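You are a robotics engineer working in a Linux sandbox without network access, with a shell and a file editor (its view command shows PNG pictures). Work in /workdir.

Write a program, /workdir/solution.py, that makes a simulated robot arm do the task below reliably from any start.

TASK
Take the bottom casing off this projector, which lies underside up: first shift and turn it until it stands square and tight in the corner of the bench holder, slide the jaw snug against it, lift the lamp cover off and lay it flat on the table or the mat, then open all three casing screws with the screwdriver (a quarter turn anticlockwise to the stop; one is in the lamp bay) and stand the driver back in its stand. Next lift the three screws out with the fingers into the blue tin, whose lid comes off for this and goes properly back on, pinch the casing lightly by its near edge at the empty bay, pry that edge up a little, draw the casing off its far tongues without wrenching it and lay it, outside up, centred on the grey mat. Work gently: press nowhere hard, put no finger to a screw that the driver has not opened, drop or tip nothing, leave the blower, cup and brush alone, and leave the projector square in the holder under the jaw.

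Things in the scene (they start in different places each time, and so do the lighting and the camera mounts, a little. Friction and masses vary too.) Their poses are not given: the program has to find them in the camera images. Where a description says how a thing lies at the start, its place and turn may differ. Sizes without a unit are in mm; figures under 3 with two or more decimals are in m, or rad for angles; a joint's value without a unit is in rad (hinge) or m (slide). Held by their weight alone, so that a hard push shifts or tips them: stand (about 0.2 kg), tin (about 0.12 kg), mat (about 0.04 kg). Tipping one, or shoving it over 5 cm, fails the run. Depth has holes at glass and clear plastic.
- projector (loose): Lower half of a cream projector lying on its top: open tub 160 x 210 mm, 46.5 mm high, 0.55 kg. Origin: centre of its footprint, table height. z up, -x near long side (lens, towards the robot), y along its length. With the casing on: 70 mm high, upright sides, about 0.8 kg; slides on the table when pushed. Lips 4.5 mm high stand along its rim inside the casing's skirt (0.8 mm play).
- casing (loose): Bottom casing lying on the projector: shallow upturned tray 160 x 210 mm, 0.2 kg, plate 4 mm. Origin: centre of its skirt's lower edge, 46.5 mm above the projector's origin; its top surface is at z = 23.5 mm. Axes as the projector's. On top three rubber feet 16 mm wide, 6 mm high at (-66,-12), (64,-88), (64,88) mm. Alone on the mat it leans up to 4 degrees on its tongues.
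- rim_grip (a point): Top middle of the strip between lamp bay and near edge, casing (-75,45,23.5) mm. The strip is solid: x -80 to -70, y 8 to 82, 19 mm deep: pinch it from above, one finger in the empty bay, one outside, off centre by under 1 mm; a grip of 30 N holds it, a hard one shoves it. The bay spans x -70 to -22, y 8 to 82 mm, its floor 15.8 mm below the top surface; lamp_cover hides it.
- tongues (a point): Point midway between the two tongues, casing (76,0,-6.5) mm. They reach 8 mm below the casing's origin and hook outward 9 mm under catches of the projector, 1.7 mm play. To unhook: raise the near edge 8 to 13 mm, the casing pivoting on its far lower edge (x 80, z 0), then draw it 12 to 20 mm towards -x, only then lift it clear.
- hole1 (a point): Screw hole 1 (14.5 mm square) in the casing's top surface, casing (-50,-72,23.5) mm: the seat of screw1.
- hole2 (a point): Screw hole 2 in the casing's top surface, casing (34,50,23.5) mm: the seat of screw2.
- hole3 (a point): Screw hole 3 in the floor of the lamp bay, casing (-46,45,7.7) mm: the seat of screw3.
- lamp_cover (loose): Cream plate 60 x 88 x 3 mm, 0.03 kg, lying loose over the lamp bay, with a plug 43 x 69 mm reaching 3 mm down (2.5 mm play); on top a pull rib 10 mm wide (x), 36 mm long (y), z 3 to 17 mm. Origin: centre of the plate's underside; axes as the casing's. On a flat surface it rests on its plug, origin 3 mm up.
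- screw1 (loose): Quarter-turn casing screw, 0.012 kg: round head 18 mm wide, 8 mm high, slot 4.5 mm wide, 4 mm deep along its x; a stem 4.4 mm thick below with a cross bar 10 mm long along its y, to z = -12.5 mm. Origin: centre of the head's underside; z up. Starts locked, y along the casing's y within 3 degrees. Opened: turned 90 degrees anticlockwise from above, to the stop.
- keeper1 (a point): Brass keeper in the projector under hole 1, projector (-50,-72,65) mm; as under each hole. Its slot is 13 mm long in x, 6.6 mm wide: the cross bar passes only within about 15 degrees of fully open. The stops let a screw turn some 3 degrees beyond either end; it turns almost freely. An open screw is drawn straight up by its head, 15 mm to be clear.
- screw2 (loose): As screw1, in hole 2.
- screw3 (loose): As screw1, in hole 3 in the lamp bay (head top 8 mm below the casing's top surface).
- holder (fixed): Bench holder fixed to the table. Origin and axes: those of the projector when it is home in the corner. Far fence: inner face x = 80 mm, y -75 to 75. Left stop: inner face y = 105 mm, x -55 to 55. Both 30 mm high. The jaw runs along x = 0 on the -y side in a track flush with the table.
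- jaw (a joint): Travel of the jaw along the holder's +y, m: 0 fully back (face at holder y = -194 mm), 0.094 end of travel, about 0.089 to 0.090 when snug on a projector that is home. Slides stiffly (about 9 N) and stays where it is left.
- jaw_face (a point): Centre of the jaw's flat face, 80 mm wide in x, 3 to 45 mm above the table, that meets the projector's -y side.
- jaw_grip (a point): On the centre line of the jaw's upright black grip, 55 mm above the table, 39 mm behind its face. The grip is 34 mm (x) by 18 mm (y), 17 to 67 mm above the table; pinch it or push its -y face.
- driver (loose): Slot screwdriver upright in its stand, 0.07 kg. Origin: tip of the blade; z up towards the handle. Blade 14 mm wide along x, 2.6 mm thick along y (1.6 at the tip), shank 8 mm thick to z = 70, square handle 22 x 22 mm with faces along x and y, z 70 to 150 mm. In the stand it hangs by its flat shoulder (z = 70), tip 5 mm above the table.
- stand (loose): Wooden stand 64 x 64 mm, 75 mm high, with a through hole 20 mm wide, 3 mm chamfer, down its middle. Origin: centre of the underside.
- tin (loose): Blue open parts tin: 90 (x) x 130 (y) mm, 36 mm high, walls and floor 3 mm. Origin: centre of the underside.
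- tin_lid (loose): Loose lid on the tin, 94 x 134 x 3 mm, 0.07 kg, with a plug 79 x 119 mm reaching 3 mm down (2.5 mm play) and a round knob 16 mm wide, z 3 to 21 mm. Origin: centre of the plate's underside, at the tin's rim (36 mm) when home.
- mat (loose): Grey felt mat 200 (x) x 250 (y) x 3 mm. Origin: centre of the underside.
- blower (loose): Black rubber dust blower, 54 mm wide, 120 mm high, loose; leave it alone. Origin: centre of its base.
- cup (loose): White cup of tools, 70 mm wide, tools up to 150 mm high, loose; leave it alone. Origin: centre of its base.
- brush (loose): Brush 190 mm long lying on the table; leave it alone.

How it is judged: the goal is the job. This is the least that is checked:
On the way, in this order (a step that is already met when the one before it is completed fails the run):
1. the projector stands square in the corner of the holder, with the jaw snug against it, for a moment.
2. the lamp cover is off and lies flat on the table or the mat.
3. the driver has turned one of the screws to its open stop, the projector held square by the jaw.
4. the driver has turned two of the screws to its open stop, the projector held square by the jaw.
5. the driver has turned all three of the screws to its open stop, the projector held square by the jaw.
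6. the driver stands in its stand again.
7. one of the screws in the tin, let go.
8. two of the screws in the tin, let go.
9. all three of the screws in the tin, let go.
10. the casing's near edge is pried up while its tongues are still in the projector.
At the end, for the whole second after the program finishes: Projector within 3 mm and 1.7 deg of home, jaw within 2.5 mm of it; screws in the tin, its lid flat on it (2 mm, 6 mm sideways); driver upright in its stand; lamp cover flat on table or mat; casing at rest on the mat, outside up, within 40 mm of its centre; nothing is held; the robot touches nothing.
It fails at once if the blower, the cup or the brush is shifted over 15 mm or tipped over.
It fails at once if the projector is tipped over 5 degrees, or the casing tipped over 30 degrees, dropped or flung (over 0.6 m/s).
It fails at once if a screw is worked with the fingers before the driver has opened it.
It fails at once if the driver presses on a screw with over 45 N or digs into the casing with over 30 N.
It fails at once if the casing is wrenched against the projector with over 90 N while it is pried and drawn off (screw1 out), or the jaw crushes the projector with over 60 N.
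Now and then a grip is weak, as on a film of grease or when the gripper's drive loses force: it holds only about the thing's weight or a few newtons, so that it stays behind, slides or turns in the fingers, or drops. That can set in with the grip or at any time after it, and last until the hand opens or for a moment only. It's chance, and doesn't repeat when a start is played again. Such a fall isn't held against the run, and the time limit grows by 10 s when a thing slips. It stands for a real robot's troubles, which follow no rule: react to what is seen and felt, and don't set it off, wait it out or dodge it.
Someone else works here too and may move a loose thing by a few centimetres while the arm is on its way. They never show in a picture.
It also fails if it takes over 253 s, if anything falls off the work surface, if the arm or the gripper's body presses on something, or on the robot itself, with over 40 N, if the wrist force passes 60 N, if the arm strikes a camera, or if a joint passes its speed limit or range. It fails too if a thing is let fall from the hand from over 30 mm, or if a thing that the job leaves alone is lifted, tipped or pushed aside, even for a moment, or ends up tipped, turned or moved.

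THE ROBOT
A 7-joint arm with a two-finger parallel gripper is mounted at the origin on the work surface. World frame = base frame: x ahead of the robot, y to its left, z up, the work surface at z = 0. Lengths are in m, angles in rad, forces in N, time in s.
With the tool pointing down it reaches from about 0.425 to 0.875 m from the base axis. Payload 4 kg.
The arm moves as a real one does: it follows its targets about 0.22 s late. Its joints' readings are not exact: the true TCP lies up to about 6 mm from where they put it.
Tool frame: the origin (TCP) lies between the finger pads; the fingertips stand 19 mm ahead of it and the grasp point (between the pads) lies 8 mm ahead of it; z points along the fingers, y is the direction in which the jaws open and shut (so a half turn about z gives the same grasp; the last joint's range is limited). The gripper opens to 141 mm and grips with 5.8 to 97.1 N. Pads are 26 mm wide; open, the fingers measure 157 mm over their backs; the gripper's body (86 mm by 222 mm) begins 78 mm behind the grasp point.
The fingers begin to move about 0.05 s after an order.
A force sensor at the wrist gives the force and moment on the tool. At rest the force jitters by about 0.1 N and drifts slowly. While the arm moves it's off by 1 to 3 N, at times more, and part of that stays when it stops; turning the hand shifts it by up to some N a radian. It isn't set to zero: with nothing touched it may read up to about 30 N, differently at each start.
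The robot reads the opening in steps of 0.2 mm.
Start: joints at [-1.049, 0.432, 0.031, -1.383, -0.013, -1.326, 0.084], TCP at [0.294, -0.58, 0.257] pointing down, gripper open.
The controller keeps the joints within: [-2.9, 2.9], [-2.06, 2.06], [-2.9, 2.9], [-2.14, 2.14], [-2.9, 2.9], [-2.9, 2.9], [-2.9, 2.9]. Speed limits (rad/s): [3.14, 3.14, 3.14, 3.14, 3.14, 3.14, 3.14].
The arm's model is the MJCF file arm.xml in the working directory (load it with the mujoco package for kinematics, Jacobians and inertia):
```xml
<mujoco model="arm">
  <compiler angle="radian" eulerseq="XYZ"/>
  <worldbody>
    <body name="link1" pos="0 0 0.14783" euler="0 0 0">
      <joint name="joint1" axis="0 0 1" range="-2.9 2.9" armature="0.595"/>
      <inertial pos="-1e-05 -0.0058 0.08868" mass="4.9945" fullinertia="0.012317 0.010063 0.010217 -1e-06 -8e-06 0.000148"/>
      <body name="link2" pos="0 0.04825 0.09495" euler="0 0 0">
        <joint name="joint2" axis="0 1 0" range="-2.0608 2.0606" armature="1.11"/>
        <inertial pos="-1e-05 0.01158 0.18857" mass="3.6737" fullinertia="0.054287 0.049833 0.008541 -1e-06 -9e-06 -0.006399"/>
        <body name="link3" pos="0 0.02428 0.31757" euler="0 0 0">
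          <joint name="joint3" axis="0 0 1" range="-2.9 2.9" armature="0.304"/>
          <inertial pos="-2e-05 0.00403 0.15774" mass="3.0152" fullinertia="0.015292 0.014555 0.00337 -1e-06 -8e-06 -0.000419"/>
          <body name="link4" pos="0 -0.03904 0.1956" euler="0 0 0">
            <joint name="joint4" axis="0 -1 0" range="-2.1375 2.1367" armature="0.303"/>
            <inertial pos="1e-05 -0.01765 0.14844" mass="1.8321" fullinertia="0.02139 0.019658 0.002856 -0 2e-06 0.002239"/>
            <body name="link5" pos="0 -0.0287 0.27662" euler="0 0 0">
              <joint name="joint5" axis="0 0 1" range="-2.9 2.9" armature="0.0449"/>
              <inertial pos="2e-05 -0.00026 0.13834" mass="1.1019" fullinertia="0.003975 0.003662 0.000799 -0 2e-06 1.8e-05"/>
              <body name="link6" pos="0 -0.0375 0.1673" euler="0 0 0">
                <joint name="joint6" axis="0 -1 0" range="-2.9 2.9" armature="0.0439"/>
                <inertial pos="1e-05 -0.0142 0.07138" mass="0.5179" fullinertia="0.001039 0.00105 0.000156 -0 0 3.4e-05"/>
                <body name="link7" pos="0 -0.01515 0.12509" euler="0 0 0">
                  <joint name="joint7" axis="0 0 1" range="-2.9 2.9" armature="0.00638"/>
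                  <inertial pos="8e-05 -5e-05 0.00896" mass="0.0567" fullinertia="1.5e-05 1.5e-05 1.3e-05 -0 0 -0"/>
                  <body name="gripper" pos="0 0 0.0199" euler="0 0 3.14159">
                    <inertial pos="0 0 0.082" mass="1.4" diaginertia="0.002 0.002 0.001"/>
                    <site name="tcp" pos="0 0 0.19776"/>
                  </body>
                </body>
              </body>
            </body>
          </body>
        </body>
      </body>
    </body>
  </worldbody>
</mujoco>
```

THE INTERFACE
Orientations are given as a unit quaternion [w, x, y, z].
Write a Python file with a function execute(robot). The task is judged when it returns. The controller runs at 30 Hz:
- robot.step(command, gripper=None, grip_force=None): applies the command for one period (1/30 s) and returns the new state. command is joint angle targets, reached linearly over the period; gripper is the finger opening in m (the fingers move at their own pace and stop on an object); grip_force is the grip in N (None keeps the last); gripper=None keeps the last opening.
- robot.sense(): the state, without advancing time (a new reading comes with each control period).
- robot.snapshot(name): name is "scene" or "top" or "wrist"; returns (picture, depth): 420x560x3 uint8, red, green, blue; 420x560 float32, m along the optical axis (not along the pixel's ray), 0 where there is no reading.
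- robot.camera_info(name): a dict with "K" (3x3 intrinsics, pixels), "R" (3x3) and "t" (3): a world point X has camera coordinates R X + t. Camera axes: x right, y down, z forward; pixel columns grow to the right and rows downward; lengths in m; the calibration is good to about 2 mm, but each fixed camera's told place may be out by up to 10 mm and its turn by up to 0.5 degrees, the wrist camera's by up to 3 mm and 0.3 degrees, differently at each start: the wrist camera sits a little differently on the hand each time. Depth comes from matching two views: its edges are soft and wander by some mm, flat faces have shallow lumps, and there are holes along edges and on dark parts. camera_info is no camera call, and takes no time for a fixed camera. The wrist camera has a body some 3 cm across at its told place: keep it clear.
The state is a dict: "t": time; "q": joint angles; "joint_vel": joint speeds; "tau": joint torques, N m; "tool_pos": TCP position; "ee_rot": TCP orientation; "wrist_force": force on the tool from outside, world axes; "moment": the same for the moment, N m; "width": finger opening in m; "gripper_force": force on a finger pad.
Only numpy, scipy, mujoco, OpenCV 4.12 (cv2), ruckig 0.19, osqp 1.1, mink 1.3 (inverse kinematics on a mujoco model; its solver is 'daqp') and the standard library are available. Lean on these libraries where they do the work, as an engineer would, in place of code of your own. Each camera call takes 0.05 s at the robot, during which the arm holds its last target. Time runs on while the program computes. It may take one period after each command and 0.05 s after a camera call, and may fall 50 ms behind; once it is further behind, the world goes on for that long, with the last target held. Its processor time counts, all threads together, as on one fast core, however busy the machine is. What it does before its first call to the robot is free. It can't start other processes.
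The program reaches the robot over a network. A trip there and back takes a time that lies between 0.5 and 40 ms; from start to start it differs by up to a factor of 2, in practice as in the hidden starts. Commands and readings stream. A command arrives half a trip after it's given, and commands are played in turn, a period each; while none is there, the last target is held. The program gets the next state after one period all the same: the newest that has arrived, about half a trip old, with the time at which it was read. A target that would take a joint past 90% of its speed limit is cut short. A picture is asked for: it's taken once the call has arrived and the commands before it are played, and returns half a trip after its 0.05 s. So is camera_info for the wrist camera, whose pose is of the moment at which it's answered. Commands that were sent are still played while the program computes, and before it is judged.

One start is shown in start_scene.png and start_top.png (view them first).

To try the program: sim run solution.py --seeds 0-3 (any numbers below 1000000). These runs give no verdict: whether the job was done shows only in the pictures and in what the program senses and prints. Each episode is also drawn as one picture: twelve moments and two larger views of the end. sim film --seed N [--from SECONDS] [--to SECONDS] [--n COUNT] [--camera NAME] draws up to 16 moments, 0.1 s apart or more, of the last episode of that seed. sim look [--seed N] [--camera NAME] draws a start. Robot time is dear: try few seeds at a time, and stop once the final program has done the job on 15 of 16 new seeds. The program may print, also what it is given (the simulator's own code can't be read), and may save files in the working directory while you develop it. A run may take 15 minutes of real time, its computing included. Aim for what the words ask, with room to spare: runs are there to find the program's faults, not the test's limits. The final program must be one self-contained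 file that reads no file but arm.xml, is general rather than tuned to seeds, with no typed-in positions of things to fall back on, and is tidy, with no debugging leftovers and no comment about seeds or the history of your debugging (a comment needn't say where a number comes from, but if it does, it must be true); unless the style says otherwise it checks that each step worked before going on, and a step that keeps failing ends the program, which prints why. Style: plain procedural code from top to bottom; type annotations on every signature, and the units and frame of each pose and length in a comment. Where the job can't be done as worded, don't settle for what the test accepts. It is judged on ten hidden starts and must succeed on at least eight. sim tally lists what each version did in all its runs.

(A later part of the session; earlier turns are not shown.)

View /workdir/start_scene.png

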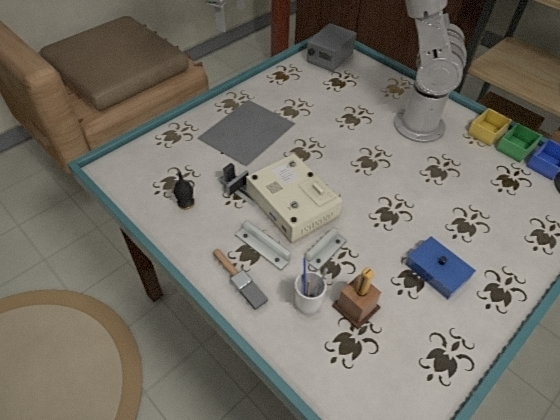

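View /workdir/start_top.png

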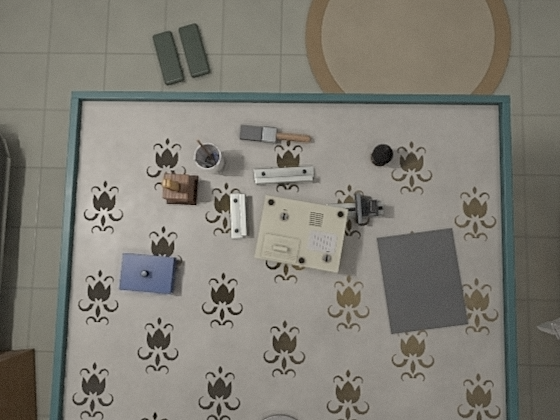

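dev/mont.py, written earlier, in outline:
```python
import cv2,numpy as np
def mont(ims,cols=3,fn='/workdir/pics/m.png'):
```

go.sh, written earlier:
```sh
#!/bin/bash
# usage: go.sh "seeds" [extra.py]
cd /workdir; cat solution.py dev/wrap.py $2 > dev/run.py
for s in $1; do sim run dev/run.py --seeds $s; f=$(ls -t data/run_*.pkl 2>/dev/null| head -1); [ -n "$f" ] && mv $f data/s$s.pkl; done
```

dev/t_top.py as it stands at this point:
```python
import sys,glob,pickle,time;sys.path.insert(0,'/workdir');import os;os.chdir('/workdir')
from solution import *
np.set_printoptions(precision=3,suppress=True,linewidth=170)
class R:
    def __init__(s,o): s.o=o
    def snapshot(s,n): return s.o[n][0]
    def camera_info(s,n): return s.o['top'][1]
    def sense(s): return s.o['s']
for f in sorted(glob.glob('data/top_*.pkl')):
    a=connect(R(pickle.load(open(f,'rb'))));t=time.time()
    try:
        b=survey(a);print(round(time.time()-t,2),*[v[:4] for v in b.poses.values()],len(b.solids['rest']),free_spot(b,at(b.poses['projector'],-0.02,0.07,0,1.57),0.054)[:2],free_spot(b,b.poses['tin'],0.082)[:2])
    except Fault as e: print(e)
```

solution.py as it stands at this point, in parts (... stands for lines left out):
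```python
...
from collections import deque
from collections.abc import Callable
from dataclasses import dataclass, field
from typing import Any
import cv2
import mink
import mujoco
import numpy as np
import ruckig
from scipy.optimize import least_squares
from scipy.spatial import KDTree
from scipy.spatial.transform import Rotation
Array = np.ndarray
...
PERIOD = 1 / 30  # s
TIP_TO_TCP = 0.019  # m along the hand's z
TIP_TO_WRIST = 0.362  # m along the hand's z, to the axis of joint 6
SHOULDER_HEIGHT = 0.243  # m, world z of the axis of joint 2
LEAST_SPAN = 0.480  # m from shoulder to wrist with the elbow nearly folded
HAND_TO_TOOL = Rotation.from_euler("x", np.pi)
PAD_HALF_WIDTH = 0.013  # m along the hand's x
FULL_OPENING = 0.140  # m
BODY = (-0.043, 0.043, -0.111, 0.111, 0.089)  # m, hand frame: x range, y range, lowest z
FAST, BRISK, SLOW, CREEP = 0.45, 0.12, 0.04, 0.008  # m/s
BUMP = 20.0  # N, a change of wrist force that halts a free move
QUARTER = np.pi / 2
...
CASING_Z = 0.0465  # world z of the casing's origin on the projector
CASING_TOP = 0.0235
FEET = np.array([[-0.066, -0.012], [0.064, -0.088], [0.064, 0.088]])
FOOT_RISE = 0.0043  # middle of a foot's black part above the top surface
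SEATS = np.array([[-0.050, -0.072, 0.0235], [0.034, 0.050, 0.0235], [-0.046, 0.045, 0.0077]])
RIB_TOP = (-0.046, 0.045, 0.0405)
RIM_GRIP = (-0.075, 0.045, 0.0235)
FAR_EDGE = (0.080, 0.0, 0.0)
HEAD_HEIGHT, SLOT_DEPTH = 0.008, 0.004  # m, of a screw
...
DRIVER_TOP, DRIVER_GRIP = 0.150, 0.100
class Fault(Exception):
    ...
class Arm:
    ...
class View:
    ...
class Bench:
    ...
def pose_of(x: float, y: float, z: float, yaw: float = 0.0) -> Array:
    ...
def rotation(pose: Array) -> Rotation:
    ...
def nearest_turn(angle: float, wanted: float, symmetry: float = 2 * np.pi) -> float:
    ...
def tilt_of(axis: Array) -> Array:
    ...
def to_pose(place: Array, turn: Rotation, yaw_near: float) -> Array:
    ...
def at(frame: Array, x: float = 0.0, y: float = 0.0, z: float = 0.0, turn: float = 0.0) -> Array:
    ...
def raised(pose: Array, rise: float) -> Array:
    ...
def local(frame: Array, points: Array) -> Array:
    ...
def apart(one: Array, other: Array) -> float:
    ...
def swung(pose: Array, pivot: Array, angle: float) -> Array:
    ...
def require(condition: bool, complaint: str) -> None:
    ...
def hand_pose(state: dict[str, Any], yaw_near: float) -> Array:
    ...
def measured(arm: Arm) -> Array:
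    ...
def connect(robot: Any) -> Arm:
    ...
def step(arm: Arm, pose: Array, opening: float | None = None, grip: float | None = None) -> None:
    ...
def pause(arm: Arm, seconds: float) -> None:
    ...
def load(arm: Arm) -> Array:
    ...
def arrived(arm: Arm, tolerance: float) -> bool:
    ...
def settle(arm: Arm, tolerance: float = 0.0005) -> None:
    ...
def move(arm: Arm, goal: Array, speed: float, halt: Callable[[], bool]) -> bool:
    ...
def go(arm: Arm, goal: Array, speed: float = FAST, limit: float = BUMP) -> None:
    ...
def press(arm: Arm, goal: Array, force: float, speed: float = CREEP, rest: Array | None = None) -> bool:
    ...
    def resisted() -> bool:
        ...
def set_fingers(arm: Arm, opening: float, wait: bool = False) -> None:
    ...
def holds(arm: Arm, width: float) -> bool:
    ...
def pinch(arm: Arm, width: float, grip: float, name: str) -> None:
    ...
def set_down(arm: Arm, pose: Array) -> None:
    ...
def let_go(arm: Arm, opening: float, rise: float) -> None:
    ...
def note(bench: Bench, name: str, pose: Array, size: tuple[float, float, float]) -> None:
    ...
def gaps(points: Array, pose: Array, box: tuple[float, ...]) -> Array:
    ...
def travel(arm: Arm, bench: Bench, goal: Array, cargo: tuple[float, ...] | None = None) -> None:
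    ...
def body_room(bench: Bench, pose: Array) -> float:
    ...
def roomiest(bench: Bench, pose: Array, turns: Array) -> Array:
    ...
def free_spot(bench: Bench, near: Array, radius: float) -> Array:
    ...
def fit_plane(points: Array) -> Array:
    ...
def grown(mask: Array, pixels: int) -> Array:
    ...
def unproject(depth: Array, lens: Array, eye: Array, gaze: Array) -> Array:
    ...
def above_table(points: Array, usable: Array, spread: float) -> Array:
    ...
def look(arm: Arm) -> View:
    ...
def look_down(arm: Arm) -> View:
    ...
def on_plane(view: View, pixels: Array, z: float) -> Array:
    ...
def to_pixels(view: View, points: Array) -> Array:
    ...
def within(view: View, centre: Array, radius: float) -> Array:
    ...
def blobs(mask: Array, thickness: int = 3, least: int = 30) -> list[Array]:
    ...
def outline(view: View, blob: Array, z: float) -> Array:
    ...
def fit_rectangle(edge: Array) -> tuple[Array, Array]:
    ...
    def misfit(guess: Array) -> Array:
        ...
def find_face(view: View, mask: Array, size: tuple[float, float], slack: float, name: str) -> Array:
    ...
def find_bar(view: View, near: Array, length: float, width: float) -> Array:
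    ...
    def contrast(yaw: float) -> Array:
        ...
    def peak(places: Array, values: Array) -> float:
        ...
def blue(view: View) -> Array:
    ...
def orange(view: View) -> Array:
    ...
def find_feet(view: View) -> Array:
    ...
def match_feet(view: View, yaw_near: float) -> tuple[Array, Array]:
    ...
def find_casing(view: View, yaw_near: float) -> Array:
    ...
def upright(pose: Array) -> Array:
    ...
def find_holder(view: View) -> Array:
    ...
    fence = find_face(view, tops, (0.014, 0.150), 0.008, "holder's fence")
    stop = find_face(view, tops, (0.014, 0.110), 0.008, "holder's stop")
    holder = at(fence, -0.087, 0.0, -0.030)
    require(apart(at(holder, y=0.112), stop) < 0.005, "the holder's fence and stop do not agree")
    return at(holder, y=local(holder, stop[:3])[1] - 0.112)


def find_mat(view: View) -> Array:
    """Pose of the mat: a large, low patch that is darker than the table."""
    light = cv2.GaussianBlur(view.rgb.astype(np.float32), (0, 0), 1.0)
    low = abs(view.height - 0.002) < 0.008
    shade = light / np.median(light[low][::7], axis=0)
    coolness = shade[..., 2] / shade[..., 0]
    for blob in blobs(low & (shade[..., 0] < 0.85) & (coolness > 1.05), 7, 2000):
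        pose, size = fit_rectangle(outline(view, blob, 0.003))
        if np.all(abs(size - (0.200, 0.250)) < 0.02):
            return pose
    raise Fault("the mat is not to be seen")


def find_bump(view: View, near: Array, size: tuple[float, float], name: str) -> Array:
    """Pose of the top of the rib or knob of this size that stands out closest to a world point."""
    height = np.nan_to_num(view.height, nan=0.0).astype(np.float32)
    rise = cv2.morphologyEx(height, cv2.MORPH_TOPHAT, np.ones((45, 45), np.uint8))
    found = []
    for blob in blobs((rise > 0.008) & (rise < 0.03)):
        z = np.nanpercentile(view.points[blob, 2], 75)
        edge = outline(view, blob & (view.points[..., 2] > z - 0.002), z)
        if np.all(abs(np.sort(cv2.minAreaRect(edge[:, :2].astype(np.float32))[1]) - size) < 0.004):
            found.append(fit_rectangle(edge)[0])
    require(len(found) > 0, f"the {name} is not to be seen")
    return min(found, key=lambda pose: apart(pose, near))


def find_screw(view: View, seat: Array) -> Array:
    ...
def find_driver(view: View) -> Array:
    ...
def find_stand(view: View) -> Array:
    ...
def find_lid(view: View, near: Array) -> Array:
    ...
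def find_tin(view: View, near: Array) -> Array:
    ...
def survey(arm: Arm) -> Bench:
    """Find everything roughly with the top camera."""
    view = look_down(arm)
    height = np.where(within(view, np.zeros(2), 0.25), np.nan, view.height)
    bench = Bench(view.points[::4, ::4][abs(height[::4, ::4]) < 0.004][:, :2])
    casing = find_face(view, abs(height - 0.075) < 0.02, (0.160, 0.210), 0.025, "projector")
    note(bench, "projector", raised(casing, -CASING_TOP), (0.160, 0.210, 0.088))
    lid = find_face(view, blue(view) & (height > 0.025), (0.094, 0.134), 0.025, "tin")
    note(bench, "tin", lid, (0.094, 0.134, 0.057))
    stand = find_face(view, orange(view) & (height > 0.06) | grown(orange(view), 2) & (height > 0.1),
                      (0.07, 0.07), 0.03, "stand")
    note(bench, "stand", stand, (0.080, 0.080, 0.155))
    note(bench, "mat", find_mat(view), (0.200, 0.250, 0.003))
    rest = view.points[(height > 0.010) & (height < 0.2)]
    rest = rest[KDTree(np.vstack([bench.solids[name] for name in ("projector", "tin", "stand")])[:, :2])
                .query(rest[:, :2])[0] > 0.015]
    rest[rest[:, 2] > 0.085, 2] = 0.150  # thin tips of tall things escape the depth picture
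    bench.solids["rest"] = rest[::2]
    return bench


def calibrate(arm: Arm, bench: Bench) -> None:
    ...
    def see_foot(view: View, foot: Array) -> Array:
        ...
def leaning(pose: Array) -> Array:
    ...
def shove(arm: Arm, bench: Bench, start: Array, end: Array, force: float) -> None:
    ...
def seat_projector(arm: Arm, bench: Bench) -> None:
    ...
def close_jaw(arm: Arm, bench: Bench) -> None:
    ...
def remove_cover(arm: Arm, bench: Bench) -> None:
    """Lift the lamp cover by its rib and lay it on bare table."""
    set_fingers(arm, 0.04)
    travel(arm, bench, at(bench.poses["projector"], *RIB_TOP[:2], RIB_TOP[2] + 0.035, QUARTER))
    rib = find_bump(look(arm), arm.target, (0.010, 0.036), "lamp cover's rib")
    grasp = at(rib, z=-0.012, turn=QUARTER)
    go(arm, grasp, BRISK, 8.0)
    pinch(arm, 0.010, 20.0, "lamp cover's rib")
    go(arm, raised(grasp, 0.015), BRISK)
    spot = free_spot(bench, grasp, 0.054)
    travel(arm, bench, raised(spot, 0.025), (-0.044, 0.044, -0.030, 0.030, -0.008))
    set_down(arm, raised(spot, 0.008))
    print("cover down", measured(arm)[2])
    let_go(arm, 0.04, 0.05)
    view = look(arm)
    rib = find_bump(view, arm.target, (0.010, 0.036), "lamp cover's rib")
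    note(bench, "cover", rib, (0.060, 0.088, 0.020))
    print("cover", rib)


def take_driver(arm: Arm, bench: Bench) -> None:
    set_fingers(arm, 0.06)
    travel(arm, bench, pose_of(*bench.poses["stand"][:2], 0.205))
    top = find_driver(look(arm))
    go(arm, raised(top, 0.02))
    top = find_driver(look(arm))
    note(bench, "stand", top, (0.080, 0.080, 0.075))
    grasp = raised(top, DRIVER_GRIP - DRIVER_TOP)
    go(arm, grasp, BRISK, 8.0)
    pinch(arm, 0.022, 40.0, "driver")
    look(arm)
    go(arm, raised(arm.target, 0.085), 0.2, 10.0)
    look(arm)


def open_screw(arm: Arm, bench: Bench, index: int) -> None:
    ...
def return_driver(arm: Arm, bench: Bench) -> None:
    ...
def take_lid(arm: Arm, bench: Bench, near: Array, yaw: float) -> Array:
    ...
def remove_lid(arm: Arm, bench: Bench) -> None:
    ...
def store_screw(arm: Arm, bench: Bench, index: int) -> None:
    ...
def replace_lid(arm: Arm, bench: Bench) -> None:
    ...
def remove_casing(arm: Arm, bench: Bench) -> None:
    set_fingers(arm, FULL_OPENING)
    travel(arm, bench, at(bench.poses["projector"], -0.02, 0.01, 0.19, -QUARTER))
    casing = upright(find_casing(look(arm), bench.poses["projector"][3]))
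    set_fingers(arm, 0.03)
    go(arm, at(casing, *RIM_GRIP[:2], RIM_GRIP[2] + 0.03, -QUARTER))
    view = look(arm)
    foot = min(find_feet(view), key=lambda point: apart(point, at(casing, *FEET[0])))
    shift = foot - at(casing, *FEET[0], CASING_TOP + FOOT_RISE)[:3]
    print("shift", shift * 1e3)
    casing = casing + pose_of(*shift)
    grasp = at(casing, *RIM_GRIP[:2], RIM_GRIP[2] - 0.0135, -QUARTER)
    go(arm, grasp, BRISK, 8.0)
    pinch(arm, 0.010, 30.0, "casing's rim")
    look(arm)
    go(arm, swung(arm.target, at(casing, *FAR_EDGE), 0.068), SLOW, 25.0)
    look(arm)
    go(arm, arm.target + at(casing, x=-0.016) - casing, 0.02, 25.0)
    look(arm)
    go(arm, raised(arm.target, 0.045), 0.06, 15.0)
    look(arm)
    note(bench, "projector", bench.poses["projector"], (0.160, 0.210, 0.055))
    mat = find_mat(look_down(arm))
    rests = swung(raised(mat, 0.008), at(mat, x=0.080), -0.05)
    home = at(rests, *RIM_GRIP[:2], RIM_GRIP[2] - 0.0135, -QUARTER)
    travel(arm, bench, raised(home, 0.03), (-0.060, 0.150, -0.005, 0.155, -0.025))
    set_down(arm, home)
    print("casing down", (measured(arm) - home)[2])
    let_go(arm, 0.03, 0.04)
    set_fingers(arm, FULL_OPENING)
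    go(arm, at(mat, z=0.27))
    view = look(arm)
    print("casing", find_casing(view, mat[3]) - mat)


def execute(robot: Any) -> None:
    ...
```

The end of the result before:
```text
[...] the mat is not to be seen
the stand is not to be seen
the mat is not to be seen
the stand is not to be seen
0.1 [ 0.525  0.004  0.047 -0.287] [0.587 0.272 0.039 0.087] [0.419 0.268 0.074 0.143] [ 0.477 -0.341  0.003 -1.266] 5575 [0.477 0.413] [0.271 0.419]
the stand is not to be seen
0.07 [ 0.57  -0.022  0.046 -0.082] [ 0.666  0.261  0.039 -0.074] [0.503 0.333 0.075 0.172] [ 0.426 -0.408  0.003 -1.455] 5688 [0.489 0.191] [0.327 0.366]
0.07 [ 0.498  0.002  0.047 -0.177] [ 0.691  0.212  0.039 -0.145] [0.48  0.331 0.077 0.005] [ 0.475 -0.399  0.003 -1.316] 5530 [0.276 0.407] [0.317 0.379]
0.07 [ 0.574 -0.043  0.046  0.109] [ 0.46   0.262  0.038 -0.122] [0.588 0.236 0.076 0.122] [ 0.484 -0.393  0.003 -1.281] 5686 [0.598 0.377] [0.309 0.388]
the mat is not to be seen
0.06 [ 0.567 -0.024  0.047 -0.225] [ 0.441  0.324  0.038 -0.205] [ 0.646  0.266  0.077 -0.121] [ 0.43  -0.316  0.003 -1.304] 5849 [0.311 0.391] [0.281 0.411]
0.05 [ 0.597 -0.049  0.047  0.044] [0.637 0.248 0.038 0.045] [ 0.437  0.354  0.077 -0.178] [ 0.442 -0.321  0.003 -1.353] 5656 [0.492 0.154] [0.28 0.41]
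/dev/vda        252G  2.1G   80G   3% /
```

```bash
cd /workdir; cat > dev/t_mat.py <<'E'
exec(open('/workdir/dev/t_top.py').read().split('for f in')[0]);sys.path.insert(0,'dev');from mont import *
ims=[]
for k in (2,3,6,12,14,21,4,9):
    f=sorted(glob.glob('data/top_*.pkl'))[k]
    a=connect(R(pickle.load(open(f,'rb'))));v=look_down(a)
    light=cv2.GaussianBlur(v.rgb.astype(np.float32),(0,0),1.0);low=abs(v.height-0.002)<0.008
    sh=light/np.median(light[low][::7],axis=0);co=sh[...,2]/sh[...,0]
    cm=lambda x:cv2.applyColorMap((np.clip(x,0,1)*255).astype(np.uint8),cv2.COLORMAP_TURBO)[140:380,310:530]
    ims+=[v.rgb[140:380,310:530,::-1],cm(sh[...,0]/1.2),cm((co-0.9)/0.3),cm(np.nan_to_num(cv2.blur(np.nan_to_num(v.height),(5,5))+0.003)/0.01)]
mont(ims,8)
E
python dev/t_mat.py
```

View /workdir/pics/m.png

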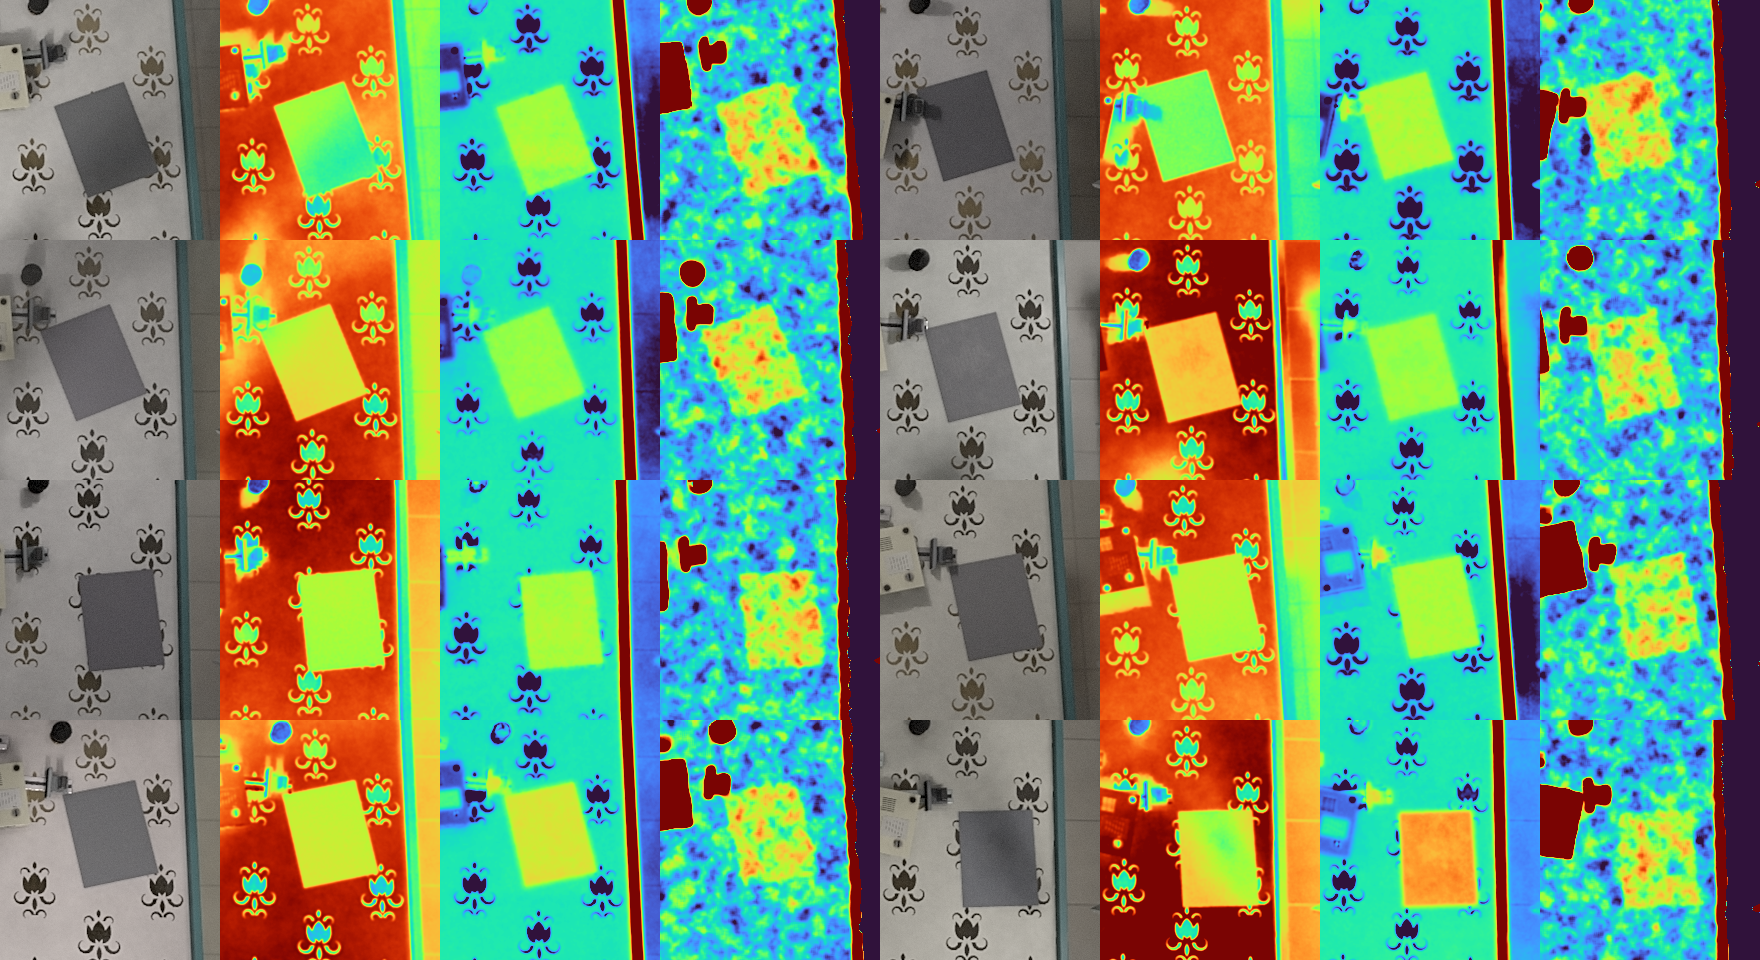

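```bash
cd /workdir; python - <<'E'
s=open('solution.py').read()
a=s.index('def find_mat');b=s.index('def find_bump')
s=s[:a]+'''def find_mat(view: View) -> Array:
    """Pose of the mat: a large patch that is bluer than the table, or else a little higher."""
    light = cv2.GaussianBlur(view.rgb.astype(np.float32), (0, 0), 1.5) + 1.0
    low = abs(view.height - 0.002) < 0.008
    blueness = light[..., 2] / light[..., 0]
    blueness /= np.median(blueness[low][::7])
    thickness = cv2.blur(np.where(low, view.height, 0.0), (9, 9))
    for cue in (blueness > 1.05, blueness > 1.025, blueness > 1.012, thickness > 0.0015):
        parts = blobs(low & cue, 9, 1500)
        for blob in parts:
            pose, size = fit_rectangle(outline(view, blob, 0.003))
            if np.all(abs(size - (0.200, 0.250)) < 0.012):
                return pose
    raise Fault("the mat is not to be seen")


'''+s[b:]
a=s.index('    stand = find_face(view, orange');b=s.index('    note(bench, "mat"')
s=s[:a]+'''    handles = blobs(orange(view) & (height > 0.12), least=15)
    require(len(handles) > 0, "the driver is not to be seen")
    note(bench, "stand", pose_of(*np.median(view.points[handles[0]], axis=0)), (0.080, 0.080, 0.155))
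'''+s[b:]
s=s.replace('''-0.02, 0.01, 0.19, -QUARTER''','''-0.02, 0.01, 0.19, QUARTER''').replace('RIM_GRIP[2] + 0.03, -QUARTER','RIM_GRIP[2] + 0.03, QUARTER').replace('0.0135, -QUARTER','0.0135, QUARTER').replace('(-0.060, 0.150, -0.005, 0.155, -0.025)','(-0.150, 0.060, -0.155, 0.005, -0.025)')
s=s.replace('''    go(arm, at(casing, *RIM_GRIP[:2], RIM_GRIP[2] + 0.03, QUARTER))
    view''','''    go(arm, at(casing, RIM_GRIP[0], 0.0, RIM_GRIP[2] + 0.04, QUARTER))
    view''').replace('''    go(arm, grasp, BRISK, 8.0)
    pinch(arm, 0.010, 30.0''','''    go(arm, raised(grasp, 0.022))
    look(arm)
    go(arm, grasp, BRISK, 8.0)
    pinch(arm, 0.010, 30.0''').replace('''    set_fingers(arm, 0.03)
    go(arm, at(casing, RIM''','''    set_fingers(arm, 0.04)
    go(arm, at(casing, RIM''').replace('RIM_GRIP[0], 0.0, RIM_GRIP[2] + 0.04','RIM_GRIP[0], -0.02, RIM_GRIP[2] + 0.04')
open('solution.py','w').write(s)
E
python dev/t_top.py; time dev/go.sh 0
```

```text
0.06 [ 0.579 -0.065  0.047 -0.078] [ 0.46   0.377  0.039 -0.178] [0.594 0.249 0.148 0.   ] [ 0.482 -0.388  0.003 -1.288] 5971 [0.305 0.398] [0.276 0.408]
0.04 [ 0.567 -0.043  0.046  0.141] [0.426 0.303 0.039 0.095] [0.603 0.268 0.15  0.   ] [ 0.515 -0.372  0.003 -1.35 ] 5688 [0.562 0.409] [0.278 0.443]
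0.05 [ 0.582 -0.042  0.047  0.111] [0.471 0.339 0.038 0.066] [0.646 0.277 0.151 0.   ] [ 0.43  -0.358  0.003 -1.252] 5617 [0.325 0.373] [0.295 0.393]
0.05 [ 0.493 -0.015  0.046 -0.2  ] [0.458 0.312 0.039 0.104] [0.649 0.252 0.148 0.   ] [ 0.479 -0.325  0.003 -1.285] 5626 [0.307 0.389] [0.287 0.408]
0.06 [ 0.596 -0.038  0.047  0.117] [0.432 0.326 0.039 0.217] [0.576 0.263 0.149 0.   ] [ 0.508 -0.365  0.003 -1.362] 5485 [0.558 0.41 ] [0.267 0.446]
0.05 [ 0.563 -0.08   0.047 -0.306] [0.42  0.314 0.039 0.01 ] [0.639 0.209 0.15  0.   ] [ 0.456 -0.35   0.003 -1.24 ] 5741 [0.577 0.375] [0.261 0.43 ]
0.04 [ 0.564 -0.015  0.047  0.083] [ 0.609  0.274  0.039 -0.022] [0.461 0.324 0.148 0.   ] [ 0.485 -0.337  0.003 -1.193] 5775 [0.462 0.184] [0.305 0.406]
0.04 [ 0.546 -0.078  0.047  0.109] [ 0.468  0.284  0.039 -0.23 ] [0.621 0.244 0.149 0.   ] [ 0.414 -0.407  0.003 -1.286] 5797 [0.341 0.361] [0.32 0.39]
0.04 [ 0.592 -0.015  0.046 -0.226] [ 0.494  0.265  0.039 -0.02 ] [0.656 0.265 0.148 0.   ] [ 0.484 -0.338  0.003 -1.247] 5599 [0.56 0.43] [0.329 0.365]
0.04 [ 0.54  -0.086  0.047 -0.179] [ 0.45   0.296  0.039 -0.184] [0.602 0.179 0.147 0.   ] [ 0.444 -0.42   0.003 -1.522] 5746 [0.61 0.35] [0.301 0.414]
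0.04 [ 0.519 -0.025  0.047  0.159] [ 0.656  0.269  0.039 -0.2  ] [0.496 0.289 0.148 0.   ] [ 0.441 -0.356  0.003 -1.259] 5583 [0.452 0.423] [0.379 0.43 ]
0.04 [ 0.583  0.001  0.047 -0.101] [0.495 0.278 0.039 0.19 ] [0.656 0.254 0.146 0.   ] [ 0.513 -0.334  0.003 -1.399] 5708 [0.346 0.367] [0.325 0.387]
0.04 [0.518 0.005 0.047 0.154] [0.45  0.309 0.038 0.129] [0.643 0.269 0.148 0.   ] [ 0.464 -0.339  0.003 -1.328] 5717 [0.582 0.404] [0.285 0.421]
0.05 [0.516 0.032 0.047 0.19 ] [0.416 0.295 0.039 0.079] [0.649 0.275 0.149 0.   ] [ 0.426 -0.307  0.003 -1.27 ] 5621 [0.554 0.404] [0.273 0.439]
0.05 [0.521 0.007 0.047 0.048] [0.63  0.306 0.039 0.24 ] [0.484 0.352 0.149 0.   ] [ 0.42  -0.408  0.003 -1.464] 5867 [ 0.455 -0.202] [0.317 0.378]
0.05 [ 0.505 -0.047  0.047 -0.103] [ 0.454  0.278  0.039 -0.207] [0.618 0.254 0.151 0.   ] [ 0.435 -0.34   0.003 -1.234] 5652 [0.323 0.378] [0.303 0.387]
0.04 [ 0.525  0.004  0.047 -0.287] [0.587 0.272 0.039 0.087] [0.421 0.266 0.15  0.   ] [ 0.477 -0.341  0.003 -1.269] 5577 [0.477 0.413] [0.271 0.419]
0.04 [ 0.562 -0.006  0.047  0.113] [0.639 0.297 0.039 0.021] [0.508 0.315 0.148 0.   ] [ 0.478 -0.324  0.003 -1.319] 5837 [0.42  0.449] [0.359 0.414]
0.04 [ 0.57  -0.022  0.046 -0.082] [ 0.666  0.261  0.039 -0.074] [0.504 0.328 0.147 0.   ] [ 0.426 -0.408  0.003 -1.455] 5692 [0.489 0.191] [0.337 0.366]
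0.04 [ 0.498  0.002  0.047 -0.177] [ 0.691  0.212  0.039 -0.145] [0.481 0.325 0.15  0.   ] [ 0.475 -0.4    0.003 -1.316] 5536 [0.276 0.407] [0.317 0.379]
0.04 [ 0.574 -0.043  0.046  0.109] [ 0.46   0.262  0.038 -0.122] [0.589 0.234 0.152 0.   ] [ 0.484 -0.392  0.003 -1.275] 5688 [0.588 0.387] [0.504 0.447]
0.05 [ 0.588 -0.091  0.046  0.171] [0.612 0.255 0.039 0.106] [0.472 0.301 0.15  0.   ] [ 0.472 -0.403  0.003 -1.405] 5754 [0.488 0.101] [0.324 0.405]
0.04 [ 0.567 -0.024  0.047 -0.225] [ 0.441  0.324  0.038 -0.205] [0.649 0.259 0.147 0.   ] [ 0.43  -0.316  0.003 -1.303] 5858 [0.311 0.391] [0.281 0.411]
0.04 [ 0.597 -0.049  0.047  0.044] [0.637 0.248 0.038 0.045] [0.439 0.351 0.148 0.   ] [ 0.442 -0.321  0.003 -1.353] 5661 [0.492 0.154] [0.27  0.419]
seed 0: ran (4.13 s, 0.08 s of it while the program computed)
  peaks (forces smoothed over 0.04 s; joint_speed as a share of its limit): {'wrist_N': 1.71, 'joint_speed': 0.41}
  printed:
    [2.7] Stopped: the casing's feet are not to be seen.
    [2.7] end
seed 0 drawn, picture: /workdir/pics/film_27_0.png
1 run

real	0m7.760s
user	0m0.036s
sys	0m0.005s
```

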